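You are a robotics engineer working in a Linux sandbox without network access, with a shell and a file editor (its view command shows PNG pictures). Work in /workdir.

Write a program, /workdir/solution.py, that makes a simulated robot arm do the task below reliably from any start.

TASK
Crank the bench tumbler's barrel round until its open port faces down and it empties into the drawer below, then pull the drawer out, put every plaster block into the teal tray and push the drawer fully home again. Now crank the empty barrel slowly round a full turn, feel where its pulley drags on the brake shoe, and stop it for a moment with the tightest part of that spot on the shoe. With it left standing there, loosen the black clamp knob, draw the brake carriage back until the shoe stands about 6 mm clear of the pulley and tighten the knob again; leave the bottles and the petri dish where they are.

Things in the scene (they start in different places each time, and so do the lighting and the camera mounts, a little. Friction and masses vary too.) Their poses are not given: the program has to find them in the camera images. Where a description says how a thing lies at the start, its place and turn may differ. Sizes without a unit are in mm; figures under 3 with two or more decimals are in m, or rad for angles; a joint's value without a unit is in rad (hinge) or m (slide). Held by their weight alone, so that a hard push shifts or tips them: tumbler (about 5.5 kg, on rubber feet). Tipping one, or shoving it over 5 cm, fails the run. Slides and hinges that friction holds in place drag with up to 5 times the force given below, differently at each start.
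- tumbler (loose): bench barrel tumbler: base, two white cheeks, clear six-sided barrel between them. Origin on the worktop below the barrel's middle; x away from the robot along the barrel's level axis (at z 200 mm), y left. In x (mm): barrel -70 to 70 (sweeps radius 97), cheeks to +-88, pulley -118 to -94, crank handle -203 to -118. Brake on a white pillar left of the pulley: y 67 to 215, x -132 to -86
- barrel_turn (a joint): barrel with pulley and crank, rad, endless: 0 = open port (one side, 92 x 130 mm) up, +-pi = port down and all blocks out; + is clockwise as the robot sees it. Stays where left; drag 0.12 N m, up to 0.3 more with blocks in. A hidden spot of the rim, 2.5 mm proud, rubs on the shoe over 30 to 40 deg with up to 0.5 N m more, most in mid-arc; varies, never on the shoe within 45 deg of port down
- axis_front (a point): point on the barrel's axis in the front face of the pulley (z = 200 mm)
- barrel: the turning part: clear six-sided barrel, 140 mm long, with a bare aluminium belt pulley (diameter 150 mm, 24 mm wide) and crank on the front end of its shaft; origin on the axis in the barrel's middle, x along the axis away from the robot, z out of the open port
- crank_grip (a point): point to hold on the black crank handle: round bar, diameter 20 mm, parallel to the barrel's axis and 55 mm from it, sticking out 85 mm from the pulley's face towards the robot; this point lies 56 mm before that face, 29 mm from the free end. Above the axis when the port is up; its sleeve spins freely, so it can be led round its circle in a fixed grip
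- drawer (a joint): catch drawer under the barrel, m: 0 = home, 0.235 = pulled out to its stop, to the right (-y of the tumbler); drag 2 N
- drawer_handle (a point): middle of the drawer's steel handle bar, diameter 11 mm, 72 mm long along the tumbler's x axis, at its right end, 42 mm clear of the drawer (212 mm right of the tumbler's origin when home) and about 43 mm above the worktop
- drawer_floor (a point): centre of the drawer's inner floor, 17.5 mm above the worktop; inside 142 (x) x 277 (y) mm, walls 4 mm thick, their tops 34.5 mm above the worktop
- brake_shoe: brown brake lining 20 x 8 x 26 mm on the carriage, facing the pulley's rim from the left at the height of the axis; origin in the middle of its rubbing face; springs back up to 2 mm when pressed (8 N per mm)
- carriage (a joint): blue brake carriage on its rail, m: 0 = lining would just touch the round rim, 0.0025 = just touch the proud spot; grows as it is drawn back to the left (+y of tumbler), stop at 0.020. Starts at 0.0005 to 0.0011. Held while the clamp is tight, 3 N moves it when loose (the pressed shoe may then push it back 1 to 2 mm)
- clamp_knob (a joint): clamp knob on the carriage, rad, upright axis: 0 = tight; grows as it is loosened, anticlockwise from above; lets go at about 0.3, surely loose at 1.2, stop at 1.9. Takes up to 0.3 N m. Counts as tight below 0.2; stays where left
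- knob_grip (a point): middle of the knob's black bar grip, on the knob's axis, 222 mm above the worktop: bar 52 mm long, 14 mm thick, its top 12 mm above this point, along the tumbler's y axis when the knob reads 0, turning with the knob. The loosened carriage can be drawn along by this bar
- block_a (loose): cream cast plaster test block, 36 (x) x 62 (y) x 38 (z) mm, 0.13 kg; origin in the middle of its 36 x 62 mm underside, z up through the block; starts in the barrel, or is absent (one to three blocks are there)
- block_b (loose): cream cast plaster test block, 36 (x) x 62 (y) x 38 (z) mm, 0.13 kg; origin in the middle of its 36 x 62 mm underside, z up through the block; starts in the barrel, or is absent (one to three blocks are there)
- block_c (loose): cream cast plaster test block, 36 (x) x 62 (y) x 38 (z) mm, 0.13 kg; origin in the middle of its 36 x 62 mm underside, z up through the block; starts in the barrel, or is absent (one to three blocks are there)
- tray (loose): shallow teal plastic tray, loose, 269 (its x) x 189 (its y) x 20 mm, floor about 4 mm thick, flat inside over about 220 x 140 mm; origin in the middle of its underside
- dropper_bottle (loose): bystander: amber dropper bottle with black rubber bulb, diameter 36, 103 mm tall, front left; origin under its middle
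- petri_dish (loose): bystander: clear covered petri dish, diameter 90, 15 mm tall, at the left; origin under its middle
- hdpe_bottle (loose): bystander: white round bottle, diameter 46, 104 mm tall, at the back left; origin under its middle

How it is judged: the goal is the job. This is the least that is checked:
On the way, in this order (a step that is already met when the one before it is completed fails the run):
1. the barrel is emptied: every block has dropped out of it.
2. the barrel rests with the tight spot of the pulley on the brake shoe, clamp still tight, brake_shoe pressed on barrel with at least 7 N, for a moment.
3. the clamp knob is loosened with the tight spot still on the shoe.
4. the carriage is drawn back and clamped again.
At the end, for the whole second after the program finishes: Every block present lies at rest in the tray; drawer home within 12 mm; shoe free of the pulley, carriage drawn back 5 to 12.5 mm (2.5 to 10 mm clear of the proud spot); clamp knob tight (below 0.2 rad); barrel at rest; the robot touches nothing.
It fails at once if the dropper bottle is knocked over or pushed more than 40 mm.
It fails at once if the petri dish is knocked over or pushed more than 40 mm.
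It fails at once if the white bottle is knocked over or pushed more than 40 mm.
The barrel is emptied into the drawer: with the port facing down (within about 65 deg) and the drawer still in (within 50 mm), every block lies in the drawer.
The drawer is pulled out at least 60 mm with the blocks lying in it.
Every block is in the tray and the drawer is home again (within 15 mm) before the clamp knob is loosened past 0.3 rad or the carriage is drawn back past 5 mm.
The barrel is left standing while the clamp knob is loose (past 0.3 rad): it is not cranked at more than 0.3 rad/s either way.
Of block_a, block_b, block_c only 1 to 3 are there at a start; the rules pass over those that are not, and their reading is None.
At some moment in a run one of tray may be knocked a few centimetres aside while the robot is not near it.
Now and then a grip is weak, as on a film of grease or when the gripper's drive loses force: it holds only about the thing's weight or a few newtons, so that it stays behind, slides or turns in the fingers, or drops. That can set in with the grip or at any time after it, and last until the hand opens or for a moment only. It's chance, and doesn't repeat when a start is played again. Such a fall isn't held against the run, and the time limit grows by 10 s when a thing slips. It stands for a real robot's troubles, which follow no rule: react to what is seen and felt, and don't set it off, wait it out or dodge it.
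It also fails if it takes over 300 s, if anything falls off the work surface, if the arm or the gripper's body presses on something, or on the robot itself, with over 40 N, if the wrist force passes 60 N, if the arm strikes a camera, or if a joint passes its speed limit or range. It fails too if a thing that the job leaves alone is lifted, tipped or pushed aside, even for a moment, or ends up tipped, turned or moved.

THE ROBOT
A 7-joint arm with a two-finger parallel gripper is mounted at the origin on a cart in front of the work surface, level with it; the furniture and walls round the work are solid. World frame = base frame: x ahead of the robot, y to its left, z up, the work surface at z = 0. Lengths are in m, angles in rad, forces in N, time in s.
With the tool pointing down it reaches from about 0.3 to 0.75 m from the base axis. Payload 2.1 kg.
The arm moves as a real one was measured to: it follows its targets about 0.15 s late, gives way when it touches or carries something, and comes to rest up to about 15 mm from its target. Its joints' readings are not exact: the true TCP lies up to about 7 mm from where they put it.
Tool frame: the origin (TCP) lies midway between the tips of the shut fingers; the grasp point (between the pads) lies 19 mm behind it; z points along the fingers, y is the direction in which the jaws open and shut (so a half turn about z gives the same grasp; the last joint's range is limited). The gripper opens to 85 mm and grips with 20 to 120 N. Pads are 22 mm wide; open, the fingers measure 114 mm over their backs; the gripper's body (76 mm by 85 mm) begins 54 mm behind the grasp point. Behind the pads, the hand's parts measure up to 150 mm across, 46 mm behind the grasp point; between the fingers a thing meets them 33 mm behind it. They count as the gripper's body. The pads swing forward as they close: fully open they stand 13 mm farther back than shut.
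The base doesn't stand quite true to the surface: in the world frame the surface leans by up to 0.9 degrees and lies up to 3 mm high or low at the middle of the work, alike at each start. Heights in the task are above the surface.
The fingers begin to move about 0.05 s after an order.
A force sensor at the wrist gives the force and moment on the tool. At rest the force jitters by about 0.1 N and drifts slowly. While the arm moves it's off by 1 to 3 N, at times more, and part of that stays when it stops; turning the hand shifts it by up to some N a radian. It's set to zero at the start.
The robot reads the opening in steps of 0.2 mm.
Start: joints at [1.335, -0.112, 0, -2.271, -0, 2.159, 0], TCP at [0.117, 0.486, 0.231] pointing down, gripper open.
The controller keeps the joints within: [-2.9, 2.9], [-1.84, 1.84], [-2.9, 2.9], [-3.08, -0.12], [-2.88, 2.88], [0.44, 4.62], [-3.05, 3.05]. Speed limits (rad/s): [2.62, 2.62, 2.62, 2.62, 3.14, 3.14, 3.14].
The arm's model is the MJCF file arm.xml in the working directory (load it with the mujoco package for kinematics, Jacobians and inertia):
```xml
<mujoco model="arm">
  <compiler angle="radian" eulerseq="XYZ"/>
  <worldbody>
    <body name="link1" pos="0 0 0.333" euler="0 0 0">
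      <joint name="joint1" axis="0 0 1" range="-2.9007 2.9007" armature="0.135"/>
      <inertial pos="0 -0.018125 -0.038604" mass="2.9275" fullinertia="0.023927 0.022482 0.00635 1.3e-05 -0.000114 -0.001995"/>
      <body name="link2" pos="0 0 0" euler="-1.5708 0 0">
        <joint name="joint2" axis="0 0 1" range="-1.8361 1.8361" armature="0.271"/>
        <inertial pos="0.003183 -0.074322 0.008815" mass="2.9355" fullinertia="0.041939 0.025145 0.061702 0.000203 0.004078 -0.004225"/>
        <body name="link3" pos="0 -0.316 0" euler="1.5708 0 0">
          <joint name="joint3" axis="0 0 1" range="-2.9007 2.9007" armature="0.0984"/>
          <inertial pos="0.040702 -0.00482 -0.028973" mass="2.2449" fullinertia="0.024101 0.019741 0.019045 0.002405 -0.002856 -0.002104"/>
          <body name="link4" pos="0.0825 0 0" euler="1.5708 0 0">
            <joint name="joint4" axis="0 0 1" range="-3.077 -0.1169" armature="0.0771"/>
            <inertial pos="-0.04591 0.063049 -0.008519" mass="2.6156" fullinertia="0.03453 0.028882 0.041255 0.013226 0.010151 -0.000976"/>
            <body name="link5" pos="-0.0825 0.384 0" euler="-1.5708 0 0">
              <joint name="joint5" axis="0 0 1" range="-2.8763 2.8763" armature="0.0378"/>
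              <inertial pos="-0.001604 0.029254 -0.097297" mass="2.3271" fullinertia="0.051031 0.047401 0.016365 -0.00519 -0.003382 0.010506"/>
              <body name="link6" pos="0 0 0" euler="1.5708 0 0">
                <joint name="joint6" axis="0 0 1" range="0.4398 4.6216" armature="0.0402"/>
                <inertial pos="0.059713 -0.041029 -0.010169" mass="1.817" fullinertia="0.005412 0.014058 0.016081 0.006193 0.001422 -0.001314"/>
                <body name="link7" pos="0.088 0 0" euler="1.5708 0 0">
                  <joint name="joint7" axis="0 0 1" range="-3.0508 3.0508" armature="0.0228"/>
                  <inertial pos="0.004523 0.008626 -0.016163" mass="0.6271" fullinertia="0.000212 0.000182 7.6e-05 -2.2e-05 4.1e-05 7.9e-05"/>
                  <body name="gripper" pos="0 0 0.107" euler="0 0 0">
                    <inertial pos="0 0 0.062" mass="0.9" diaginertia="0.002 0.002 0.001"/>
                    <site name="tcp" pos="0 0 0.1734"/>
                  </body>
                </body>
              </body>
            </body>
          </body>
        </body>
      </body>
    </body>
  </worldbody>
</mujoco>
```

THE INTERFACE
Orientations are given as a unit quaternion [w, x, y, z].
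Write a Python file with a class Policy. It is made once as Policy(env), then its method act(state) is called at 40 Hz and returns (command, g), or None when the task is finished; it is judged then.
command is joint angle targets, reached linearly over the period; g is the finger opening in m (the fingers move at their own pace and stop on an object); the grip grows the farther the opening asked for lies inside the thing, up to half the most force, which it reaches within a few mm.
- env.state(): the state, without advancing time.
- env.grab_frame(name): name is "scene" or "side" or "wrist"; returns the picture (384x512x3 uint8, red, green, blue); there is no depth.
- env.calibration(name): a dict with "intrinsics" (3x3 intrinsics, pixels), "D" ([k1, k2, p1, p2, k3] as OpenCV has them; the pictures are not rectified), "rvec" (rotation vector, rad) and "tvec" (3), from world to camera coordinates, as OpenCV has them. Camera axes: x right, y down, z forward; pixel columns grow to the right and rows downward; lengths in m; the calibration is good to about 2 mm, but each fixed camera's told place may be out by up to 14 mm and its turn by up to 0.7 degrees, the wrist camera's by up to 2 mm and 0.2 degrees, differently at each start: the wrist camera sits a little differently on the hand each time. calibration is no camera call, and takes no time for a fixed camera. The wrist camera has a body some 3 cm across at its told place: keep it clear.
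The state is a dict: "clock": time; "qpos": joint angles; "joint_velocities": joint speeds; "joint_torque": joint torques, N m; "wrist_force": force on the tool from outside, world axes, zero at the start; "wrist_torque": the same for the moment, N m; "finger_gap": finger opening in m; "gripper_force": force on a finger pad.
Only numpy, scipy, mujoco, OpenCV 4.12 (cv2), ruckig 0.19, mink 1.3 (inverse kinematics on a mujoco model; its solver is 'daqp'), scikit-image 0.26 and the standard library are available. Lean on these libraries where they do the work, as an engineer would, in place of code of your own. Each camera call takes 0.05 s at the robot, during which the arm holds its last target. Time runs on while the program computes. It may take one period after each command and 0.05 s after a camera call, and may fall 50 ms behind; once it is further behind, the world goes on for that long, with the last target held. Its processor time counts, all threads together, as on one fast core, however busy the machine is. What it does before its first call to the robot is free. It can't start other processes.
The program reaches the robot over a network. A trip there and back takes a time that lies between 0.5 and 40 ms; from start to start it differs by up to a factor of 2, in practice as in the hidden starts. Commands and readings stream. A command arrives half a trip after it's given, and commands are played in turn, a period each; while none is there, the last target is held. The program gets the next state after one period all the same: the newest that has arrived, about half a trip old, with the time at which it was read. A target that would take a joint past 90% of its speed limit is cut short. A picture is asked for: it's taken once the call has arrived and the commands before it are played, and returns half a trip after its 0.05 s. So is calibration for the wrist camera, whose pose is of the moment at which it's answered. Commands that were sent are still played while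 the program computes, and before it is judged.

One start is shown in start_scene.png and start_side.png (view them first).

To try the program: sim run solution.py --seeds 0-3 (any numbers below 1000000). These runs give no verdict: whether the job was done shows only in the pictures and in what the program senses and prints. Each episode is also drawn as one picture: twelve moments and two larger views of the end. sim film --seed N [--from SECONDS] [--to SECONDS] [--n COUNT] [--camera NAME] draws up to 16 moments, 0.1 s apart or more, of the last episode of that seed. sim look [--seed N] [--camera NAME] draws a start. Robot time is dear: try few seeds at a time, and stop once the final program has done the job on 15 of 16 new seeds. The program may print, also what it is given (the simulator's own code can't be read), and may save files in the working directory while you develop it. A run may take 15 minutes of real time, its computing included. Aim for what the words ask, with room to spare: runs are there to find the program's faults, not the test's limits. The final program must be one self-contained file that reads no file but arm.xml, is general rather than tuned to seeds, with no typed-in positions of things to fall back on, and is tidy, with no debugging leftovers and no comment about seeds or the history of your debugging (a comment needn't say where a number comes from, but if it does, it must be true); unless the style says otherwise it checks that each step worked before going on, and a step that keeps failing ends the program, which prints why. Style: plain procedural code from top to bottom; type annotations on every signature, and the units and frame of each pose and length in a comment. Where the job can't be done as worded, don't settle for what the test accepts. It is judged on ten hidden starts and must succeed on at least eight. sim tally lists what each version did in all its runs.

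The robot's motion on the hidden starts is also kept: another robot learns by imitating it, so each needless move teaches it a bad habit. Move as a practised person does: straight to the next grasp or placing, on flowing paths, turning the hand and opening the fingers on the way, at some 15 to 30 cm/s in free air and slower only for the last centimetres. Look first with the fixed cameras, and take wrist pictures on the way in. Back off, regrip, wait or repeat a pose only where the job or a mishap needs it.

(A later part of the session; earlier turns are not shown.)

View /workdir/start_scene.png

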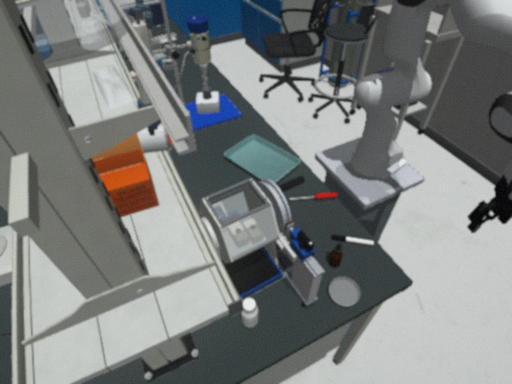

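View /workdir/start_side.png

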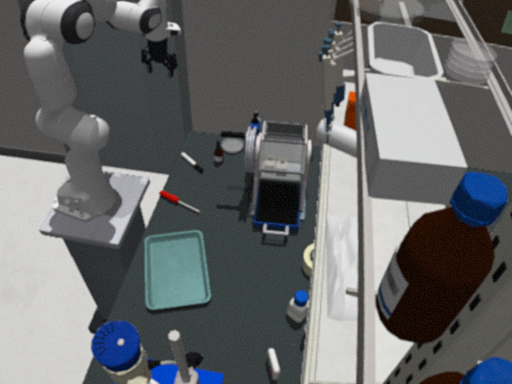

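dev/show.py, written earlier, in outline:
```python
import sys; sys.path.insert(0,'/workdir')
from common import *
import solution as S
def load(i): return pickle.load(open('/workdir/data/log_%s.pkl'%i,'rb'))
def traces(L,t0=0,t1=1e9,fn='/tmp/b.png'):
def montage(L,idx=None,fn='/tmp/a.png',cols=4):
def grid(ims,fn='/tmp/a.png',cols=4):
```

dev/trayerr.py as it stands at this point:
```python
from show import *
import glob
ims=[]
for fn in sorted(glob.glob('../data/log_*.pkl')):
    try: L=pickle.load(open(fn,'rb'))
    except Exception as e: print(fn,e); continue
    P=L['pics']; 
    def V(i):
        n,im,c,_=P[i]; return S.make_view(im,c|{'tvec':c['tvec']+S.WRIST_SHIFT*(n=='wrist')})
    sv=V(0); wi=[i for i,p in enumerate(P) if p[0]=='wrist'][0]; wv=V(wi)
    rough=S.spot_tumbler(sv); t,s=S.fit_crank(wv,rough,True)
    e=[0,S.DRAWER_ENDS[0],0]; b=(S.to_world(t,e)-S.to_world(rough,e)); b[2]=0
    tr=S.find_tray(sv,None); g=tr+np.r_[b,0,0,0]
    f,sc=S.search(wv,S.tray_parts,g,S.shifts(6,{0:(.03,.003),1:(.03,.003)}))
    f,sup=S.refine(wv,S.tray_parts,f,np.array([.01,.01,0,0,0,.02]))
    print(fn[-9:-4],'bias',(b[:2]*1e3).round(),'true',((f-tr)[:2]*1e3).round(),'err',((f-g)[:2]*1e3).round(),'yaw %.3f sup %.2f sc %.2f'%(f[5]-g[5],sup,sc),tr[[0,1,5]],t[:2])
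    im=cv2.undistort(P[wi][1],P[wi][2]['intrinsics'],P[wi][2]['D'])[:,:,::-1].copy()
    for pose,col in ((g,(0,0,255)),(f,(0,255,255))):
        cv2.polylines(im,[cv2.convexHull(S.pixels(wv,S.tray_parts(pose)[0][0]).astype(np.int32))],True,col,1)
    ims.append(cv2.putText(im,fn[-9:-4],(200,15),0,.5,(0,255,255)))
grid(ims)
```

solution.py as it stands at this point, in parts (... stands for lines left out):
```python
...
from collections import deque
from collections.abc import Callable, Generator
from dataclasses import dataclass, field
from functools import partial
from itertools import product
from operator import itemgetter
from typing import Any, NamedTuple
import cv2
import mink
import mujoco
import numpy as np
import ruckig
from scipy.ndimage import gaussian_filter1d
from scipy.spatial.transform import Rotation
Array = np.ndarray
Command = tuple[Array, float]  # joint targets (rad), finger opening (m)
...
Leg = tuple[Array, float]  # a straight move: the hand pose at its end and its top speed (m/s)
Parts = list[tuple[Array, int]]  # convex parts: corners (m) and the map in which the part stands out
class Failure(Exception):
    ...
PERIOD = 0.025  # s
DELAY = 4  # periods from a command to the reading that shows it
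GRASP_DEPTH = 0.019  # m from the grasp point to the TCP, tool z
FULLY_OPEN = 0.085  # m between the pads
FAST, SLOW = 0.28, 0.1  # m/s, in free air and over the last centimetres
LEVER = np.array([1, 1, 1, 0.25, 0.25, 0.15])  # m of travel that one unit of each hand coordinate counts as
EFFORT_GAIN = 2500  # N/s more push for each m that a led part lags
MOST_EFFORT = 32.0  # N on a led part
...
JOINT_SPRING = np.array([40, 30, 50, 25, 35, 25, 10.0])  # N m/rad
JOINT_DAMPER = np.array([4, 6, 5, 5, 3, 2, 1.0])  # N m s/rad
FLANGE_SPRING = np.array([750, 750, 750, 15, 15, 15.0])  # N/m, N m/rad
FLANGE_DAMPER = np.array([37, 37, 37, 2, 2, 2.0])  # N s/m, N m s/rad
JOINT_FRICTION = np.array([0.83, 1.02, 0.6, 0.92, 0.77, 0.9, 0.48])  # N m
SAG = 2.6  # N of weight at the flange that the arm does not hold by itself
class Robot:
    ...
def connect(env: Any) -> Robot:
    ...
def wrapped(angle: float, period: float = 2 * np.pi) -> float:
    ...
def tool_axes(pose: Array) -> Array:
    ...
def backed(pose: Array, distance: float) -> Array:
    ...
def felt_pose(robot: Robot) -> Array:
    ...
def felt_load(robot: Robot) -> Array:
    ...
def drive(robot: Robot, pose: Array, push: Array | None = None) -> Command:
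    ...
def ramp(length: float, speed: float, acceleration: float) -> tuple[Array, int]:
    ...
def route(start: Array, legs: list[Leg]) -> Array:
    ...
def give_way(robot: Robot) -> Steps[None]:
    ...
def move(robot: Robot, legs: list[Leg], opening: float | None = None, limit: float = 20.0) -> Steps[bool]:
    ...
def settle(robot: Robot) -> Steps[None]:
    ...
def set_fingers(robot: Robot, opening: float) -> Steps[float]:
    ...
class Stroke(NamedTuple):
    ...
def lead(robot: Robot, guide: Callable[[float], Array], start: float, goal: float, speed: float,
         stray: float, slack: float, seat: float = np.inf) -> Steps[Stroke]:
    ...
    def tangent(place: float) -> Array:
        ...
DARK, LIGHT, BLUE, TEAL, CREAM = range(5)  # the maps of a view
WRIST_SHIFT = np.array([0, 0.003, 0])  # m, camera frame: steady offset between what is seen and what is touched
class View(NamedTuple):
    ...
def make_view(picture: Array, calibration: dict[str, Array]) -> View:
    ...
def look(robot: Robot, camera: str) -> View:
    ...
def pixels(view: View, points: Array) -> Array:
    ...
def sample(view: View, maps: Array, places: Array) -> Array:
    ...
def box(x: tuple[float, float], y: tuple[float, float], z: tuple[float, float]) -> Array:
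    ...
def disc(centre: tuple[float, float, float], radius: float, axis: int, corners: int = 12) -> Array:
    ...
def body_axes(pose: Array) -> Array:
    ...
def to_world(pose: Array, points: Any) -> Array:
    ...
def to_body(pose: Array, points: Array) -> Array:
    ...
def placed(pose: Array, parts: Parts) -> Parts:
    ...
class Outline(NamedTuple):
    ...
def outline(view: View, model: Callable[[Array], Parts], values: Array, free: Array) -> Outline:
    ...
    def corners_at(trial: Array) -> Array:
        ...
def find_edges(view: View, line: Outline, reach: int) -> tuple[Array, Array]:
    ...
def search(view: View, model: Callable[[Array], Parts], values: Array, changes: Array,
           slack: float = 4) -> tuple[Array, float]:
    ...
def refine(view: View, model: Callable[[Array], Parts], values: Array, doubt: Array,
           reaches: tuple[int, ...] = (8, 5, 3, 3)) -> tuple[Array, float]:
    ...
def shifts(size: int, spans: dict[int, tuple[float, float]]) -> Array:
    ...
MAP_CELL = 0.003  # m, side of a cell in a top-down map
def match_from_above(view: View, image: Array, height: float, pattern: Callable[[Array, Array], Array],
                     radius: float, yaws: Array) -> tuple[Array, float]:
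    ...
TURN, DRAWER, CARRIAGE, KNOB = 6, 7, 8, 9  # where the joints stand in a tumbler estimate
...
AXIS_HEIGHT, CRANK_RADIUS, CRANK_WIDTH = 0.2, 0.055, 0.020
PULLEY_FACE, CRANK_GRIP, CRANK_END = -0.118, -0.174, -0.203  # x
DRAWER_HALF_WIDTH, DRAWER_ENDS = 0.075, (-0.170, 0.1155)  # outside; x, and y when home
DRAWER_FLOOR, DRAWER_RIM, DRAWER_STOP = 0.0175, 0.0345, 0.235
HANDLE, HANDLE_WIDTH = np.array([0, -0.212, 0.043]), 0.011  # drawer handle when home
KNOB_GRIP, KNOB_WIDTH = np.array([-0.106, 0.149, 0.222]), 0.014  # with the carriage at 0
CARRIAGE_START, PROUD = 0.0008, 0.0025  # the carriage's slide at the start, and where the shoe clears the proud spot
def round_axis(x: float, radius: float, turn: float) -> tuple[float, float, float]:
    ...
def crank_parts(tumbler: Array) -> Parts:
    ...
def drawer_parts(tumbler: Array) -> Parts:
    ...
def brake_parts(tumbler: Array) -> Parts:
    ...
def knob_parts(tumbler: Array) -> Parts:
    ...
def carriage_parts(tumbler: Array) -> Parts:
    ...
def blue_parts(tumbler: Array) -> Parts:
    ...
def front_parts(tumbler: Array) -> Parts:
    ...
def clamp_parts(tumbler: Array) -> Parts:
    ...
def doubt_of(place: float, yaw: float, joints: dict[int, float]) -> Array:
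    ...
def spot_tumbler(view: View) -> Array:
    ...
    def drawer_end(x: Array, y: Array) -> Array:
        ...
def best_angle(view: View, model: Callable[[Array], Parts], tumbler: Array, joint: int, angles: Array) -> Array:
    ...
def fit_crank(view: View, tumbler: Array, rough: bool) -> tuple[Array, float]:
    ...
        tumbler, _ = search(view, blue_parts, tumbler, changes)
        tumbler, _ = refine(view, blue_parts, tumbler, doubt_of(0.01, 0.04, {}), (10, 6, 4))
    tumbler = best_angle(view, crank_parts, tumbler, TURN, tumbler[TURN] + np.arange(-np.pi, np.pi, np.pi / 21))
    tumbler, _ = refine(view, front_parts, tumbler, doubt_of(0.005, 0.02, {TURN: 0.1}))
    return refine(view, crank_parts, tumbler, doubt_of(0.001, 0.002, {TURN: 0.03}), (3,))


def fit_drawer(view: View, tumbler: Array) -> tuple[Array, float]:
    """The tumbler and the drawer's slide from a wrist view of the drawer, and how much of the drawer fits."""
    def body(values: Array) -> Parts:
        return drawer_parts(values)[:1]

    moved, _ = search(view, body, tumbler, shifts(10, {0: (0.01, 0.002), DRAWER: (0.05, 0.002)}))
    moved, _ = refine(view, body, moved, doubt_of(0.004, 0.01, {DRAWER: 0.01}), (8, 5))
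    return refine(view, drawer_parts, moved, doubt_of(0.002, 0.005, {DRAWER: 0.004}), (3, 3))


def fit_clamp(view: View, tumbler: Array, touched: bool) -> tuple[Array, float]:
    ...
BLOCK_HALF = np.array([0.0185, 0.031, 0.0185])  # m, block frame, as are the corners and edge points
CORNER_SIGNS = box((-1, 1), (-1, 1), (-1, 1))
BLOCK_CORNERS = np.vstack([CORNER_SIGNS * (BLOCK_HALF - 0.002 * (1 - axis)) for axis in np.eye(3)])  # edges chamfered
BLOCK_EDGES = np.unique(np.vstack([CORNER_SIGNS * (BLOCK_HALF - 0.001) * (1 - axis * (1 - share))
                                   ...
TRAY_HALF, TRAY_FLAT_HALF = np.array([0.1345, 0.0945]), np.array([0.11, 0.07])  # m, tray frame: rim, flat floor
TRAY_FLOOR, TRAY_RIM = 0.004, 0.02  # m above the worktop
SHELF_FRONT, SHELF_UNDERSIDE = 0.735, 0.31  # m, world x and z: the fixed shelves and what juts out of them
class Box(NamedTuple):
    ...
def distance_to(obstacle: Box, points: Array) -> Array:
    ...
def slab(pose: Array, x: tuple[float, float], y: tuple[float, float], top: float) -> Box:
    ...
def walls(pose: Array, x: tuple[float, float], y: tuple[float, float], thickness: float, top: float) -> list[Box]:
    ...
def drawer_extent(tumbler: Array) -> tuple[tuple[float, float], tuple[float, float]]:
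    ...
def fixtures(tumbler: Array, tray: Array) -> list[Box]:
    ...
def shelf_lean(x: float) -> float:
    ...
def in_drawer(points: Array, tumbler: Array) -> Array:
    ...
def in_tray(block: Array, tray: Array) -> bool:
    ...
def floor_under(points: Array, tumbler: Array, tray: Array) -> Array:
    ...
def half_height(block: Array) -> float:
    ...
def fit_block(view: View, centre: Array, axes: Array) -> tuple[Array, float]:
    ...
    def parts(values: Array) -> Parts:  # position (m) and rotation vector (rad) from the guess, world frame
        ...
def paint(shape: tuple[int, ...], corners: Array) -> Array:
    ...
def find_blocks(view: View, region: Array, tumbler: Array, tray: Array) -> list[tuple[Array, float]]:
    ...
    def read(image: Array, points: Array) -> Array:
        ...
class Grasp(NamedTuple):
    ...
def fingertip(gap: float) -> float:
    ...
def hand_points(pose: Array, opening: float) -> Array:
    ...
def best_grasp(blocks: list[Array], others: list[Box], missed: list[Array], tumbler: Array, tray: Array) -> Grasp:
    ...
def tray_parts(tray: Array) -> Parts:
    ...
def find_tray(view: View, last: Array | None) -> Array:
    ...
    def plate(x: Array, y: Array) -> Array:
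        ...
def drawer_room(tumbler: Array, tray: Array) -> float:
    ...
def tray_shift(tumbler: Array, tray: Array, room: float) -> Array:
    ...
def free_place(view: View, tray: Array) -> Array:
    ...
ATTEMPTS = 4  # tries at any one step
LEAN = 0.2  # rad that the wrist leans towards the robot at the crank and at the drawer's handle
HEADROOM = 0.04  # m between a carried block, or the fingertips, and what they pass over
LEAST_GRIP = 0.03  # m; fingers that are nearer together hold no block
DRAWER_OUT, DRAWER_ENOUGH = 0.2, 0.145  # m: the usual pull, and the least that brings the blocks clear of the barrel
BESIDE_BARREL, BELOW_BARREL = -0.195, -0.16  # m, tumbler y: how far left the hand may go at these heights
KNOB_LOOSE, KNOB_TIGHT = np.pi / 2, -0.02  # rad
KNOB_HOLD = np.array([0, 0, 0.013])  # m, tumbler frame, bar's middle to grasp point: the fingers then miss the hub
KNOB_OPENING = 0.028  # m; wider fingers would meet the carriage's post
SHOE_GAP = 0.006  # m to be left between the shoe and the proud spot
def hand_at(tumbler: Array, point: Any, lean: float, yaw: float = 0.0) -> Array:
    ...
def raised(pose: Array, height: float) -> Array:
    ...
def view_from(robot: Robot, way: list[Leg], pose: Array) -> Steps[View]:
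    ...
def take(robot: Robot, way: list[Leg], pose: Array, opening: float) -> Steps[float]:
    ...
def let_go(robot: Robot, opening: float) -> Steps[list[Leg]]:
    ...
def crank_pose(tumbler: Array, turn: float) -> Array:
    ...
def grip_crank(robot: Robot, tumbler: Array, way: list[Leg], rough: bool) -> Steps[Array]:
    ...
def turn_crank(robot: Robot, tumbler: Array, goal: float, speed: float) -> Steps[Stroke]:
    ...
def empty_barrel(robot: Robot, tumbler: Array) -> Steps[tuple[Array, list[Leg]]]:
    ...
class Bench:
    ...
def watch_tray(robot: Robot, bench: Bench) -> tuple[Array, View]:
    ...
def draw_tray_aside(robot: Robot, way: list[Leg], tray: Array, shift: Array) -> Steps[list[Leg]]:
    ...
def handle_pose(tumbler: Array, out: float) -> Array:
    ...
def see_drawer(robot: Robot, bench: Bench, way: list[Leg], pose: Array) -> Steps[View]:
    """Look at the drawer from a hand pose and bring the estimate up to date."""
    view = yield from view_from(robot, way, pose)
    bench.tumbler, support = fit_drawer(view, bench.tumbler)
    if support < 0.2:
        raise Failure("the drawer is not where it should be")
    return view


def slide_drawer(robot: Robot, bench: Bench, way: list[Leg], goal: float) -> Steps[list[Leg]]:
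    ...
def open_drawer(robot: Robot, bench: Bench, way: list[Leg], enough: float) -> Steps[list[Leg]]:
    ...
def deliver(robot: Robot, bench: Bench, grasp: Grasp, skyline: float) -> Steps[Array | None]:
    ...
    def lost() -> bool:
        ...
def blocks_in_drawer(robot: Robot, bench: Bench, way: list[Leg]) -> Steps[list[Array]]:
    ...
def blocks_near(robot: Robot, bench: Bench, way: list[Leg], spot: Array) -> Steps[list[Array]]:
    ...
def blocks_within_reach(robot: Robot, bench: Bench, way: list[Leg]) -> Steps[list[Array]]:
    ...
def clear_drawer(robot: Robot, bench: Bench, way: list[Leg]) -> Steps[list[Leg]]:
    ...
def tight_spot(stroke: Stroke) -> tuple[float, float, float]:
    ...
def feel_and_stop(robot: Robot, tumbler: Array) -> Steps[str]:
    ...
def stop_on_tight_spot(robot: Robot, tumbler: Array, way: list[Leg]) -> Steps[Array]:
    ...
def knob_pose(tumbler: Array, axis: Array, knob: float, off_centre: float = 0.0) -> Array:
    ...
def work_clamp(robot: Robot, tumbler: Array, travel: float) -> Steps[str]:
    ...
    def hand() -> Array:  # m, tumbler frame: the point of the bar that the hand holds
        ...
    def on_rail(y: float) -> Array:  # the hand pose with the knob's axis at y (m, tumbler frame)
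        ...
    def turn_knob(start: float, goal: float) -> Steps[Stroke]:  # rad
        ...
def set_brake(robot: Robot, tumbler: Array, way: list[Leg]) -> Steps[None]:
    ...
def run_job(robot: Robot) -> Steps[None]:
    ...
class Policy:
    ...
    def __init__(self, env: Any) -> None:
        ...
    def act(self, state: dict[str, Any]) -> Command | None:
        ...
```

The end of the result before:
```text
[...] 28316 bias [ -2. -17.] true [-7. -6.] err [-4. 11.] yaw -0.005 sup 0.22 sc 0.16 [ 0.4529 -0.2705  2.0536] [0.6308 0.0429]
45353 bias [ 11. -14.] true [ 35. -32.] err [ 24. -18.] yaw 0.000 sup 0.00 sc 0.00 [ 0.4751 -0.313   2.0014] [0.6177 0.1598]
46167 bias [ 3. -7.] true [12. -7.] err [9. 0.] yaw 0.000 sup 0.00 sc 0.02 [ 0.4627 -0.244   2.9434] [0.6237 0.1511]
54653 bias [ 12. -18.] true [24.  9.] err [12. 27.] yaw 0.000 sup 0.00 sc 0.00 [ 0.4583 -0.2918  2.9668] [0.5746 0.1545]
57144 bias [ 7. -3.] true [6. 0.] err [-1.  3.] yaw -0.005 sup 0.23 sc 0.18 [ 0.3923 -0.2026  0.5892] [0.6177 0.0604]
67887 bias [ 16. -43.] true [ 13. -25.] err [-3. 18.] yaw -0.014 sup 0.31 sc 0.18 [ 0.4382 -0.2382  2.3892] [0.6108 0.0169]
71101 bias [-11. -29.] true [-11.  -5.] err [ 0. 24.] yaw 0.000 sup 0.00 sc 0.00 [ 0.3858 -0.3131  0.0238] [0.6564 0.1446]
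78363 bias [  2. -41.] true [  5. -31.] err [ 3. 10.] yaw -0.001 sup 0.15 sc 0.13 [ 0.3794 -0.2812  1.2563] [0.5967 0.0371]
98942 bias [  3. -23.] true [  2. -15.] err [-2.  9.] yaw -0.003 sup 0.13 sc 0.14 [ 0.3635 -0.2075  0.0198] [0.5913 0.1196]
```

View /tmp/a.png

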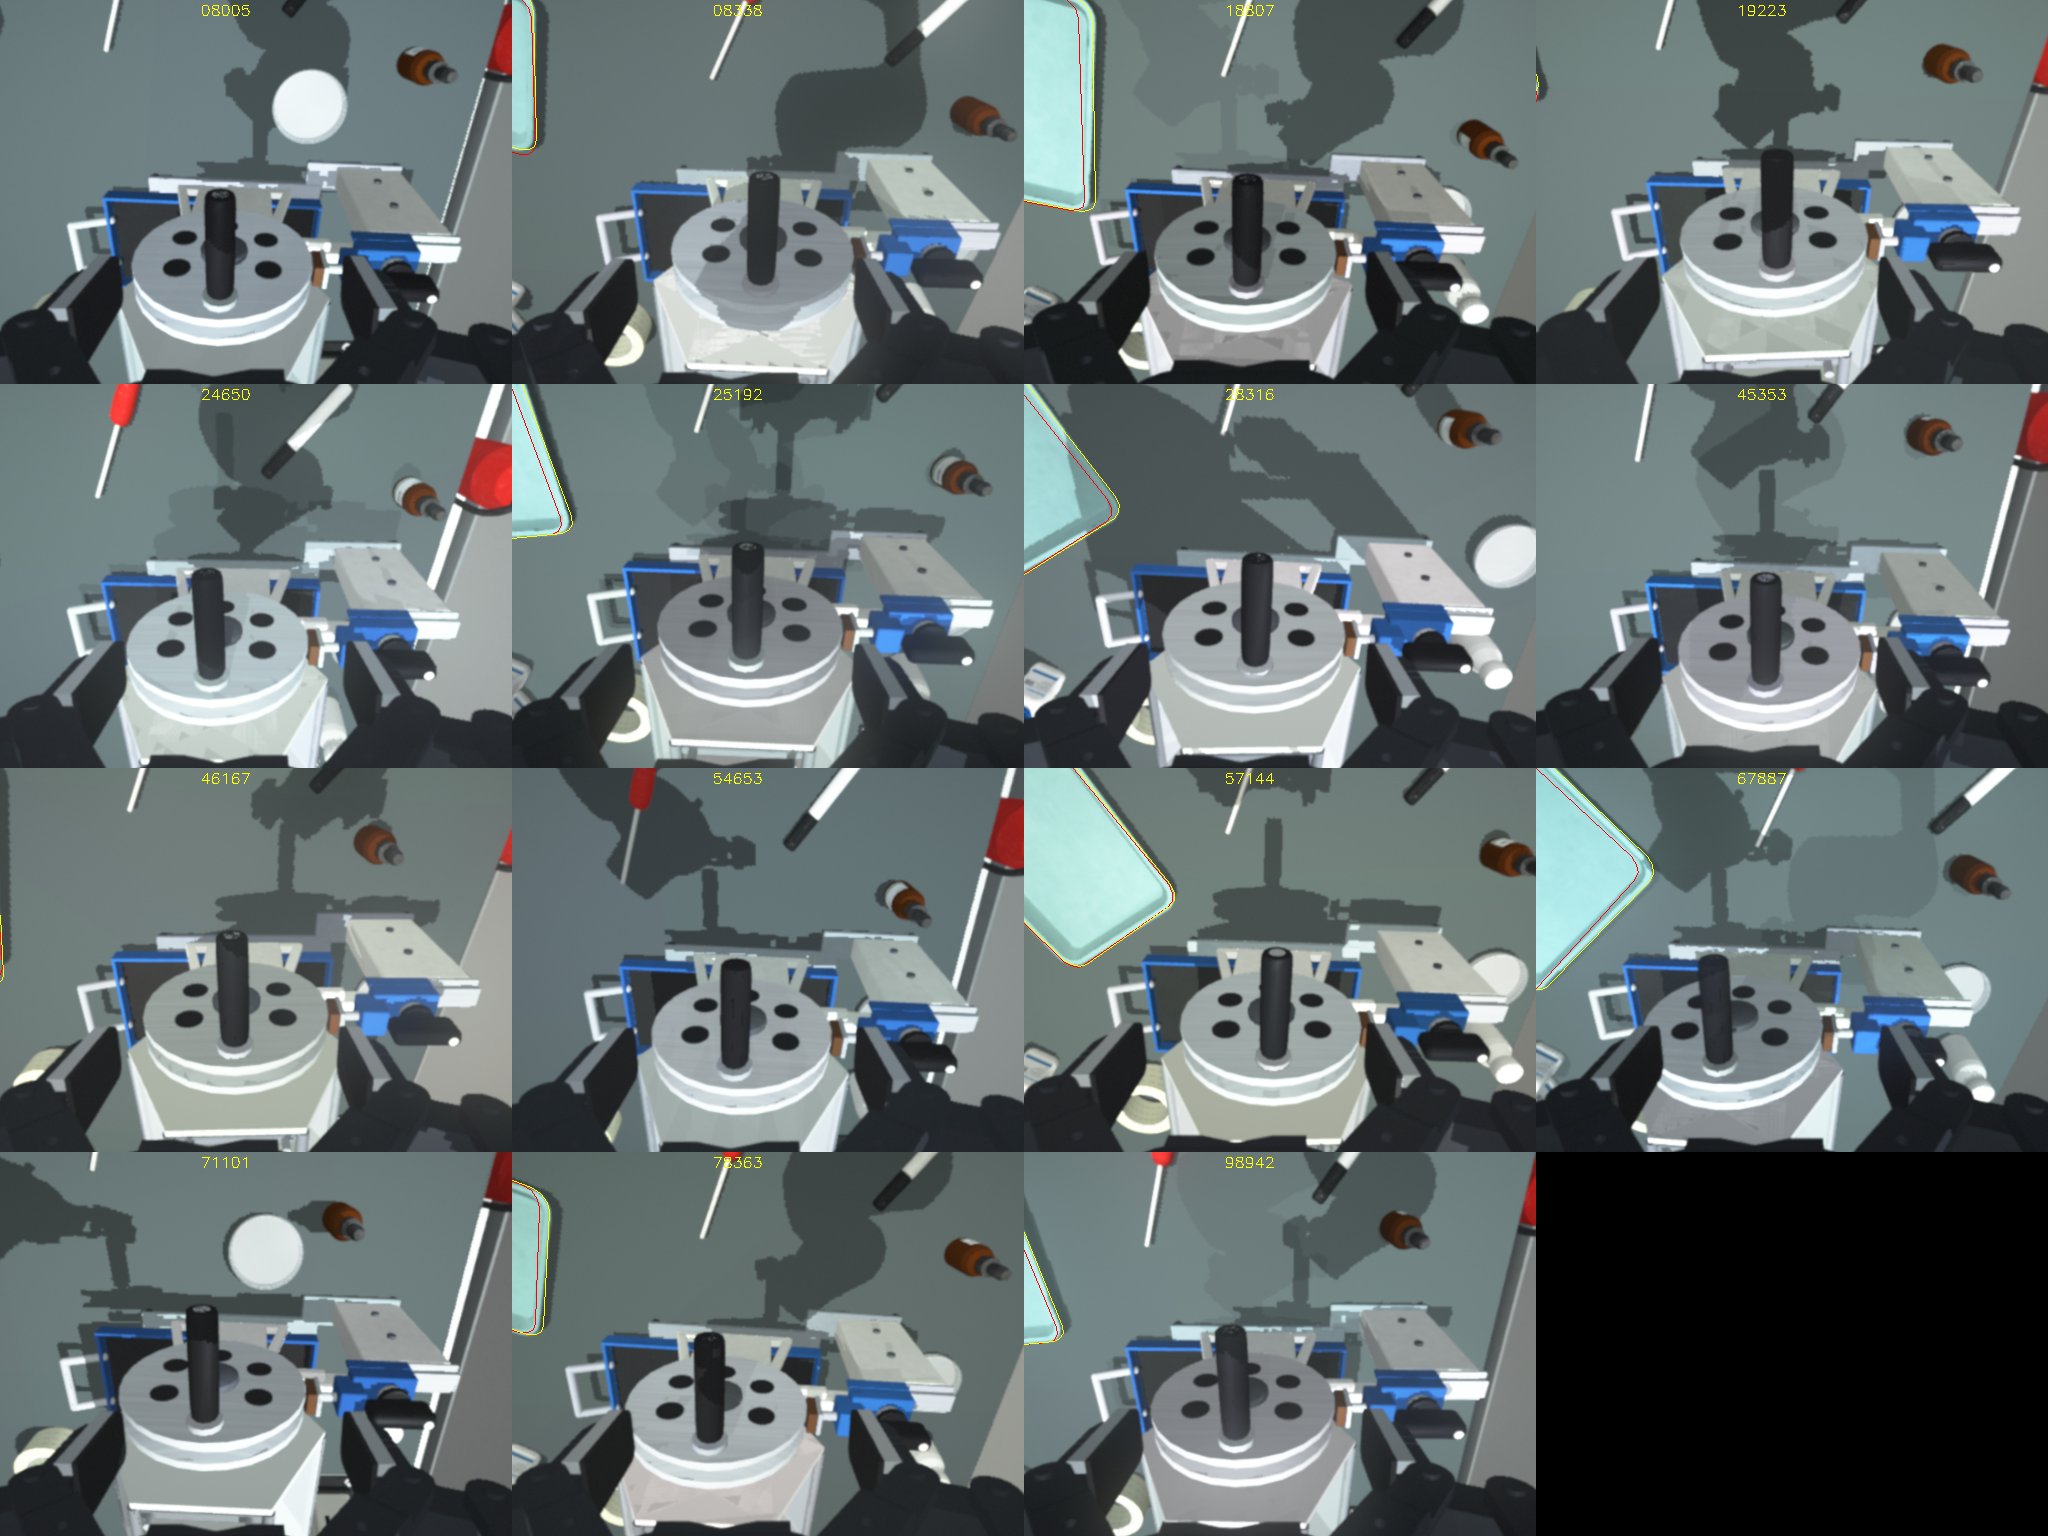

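```bash
cd /workdir/dev && cat > skew.py <<'E'
from show import *
import glob
ims=[]
END=np.array([0,S.DRAWER_ENDS[0],S.DRAWER_RIM])
for fn in sorted(glob.glob('../data/log_*.pkl')):
    L=pickle.load(open(fn,'rb')); P=L['pics']
    def V(i):
        n,im,c,_=P[i]; return S.make_view(im,c|{'tvec':c['tvec']+S.WRIST_SHIFT*(n=='wrist')})
    sv=V(0); wi=[i for i,p in enumerate(P) if p[0]=='wrist'][0]; wv=V(wi)
    rough=S.spot_tumbler(sv); t,s=S.fit_crank(wv,rough,True)
    b=S.to_world(t,END)-S.to_world(rough,END); b[2]=0
    fine,sup=S.refine(sv,S.drawer_parts,rough,S.doubt_of(0.008,0.02,{})*[1,1,0,0,0,1,1,1,1,1],(4,3,3))
    marks=[S.pixels(sv,S.to_world(x,END)) for x in (rough,fine)]
    im=cv2.undistort(P[0][1],P[0][2]['intrinsics'],P[0][2]['D']); u,v=marks[0].astype(int); f=5
    c=crop(im,u-50,v-55,u+50,v+25,f)
    for x,col in ((rough,(0,0,255)),(fine,(0,255,255))):
        for part,_ in S.drawer_parts(x): cv2.polylines(c,[cv2.convexHull(((S.pixels(sv,part)-[u-50,v-55]+.5)*f).astype(np.int32))],True,col,1)
    ims.append(cv2.putText(c,fn[-9:-4],(200,15),0,.5,(0,255,255)))
    fd=[c for c in L['calls'] if c[0]=='fit_drawer']
    print(fn[-9:-4],'fine-rough',((S.to_world(fine,END)-S.to_world(rough,END))*1e3).round(),'sup %.2f'%sup)
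    if len(fd)<2: continue
    td=fd[1][3][0]; T=L['ticks']
    rel=[k for k in range(1,len(T)) if T[k-1][1][1]==0 and T[k][1][1]>.045 and T[k][0]['finger_gap']>.03 and T[k][3][2]<.05 and not S.in_drawer(T[k][3][:3],td)]
    if not rel: continue
    k=rel[-1]; hand=T[k+4][3]; ev=V([i for i,p in enumerate(P) if p[0]=='side'][-1])
    def parts(v): return S.placed(v,[(S.BLOCK_CORNERS,S.LIGHT)])
    g=np.r_[hand[:2]-b[:2],.0225,0,0,hand[5]+(0 if T[k][0]['finger_gap']>.05 else np.pi/2)]
    g,_=S.search(ev,parts,g,S.shifts(6,{0:(.02,.002),1:(.03,.002)}),2); g,su=S.refine(ev,parts,g,np.array([.005,.005,0,0,0,.03]),(3,3))
    px=S.pixels(ev,g[:3]); out=[hand[:2]-g[:2]-b[:2]]
    for tt in (t,td):
      for m in marks:
        sk=m-S.pixels(sv,S.to_world(tt,END)); H=ev.projection@np.array([[1,0,0],[0,1,0],[0,0,.0225],[0,0,1]]); w=np.linalg.solve(H,np.r_[px-sk,1]); out.append(hand[:2]-w[:2]/w[2])
    print('      err old, crank/rough, crank/fine, drawer/rough, drawer/fine',[(o*1e3).round().tolist() for o in out],'%.2f'%su)
grid(ims)
E
python skew.py
```

View /tmp/a.png

```text
08005 fine-rough [ 0. -3.  0.] sup 0.72
      err old, crank/rough, crank/fine, drawer/rough, drawer/fine [[6.0, 3.0], [6.0, -6.0], [7.0, -8.0], [5.0, -10.0], [5.0, -12.0]] 0.72
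08338 fine-rough [1. 3. 0.] sup 0.73
      err old, crank/rough, crank/fine, drawer/rough, drawer/fine [[2.0, 6.0], [3.0, 4.0], [4.0, 6.0], [1.0, -1.0], [1.0, 1.0]] 0.33
18807 fine-rough [ 0. -3.  0.] sup 0.64
      err old, crank/rough, crank/fine, drawer/rough, drawer/fine [[10.0, 2.0], [8.0, -3.0], [9.0, -6.0], [2.0, -8.0], [3.0, -11.0]] 0.32
19223 fine-rough [-1. -1.  0.] sup 0.66
      err old, crank/rough, crank/fine, drawer/rough, drawer/fine [[10.0, -7.0], [9.0, -13.0], [9.0, -13.0], [8.0, -16.0], [7.0, -17.0]] 0.50
24650 fine-rough [ 1. -3. -0.] sup 0.68
      err old, crank/rough, crank/fine, drawer/rough, drawer/fine [[4.0, -2.0], [5.0, -12.0], [7.0, -14.0], [5.0, -18.0], [7.0, -20.0]] 0.56
25192 fine-rough [-0. -4. -0.] sup 0.73
      err old, crank/rough, crank/fine, drawer/rough, drawer/fine [[10.0, -2.0], [10.0, -6.0], [10.0, -9.0], [8.0, -11.0], [8.0, -15.0]] 0.39
28316 fine-rough [1. 0. 0.] sup 0.62
      err old, crank/rough, crank/fine, drawer/rough, drawer/fine [[-2.0, 14.0], [-3.0, 8.0], [-3.0, 9.0], [-5.0, 4.0], [-5.0, 5.0]] 0.80
45353 fine-rough [ 1. -3.  0.] sup 0.62
      err old, crank/rough, crank/fine, drawer/rough, drawer/fine [[8.0, -6.0], [9.0, -12.0], [10.0, -15.0], [5.0, -10.0], [6.0, -13.0]] 0.80
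46167 fine-rough [ 3. -2.  0.] sup 0.63
      err old, crank/rough, crank/fine, drawer/rough, drawer/fine [[16.0, 6.0], [16.0, 1.0], [18.0, -1.0], [15.0, -4.0], [18.0, -5.0]] 0.39
54653 fine-rough [ 2. -1. -0.] sup 0.64
      err old, crank/rough, crank/fine, drawer/rough, drawer/fine [[4.0, -4.0], [6.0, -13.0], [8.0, -13.0], [3.0, -17.0], [5.0, -18.0]] 0.39
57144 fine-rough [-0.  3.  0.] sup 0.68
      err old, crank/rough, crank/fine, drawer/rough, drawer/fine [[12.0, -12.0], [12.0, -15.0], [12.0, -12.0], [12.0, -23.0], [11.0, -20.0]] 0.50
67887 fine-rough [ 0. -3. -0.] sup 0.62
71101 fine-rough [-1. -3.  0.] sup 0.65
      err old, crank/rough, crank/fine, drawer/rough, drawer/fine [[2.0, 6.0], [-2.0, -4.0], [-2.0, -6.0], [-6.0, -9.0], [-6.0, -11.0]] 0.39
78363 fine-rough [ 0. -2.  0.] sup 0.59
      err old, crank/rough, crank/fine, drawer/rough, drawer/fine [[12.0, -5.0], [8.0, -16.0], [8.0, -17.0], [5.0, -20.0], [5.0, -22.0]] 0.45
98942 fine-rough [ 2. -3.  0.] sup 0.55
      err old, crank/rough, crank/fine, drawer/rough, drawer/fine [[8.0, -2.0], [7.0, -9.0], [9.0, -12.0], [2.0, -16.0], [5.0, -19.0]] 0.58
```

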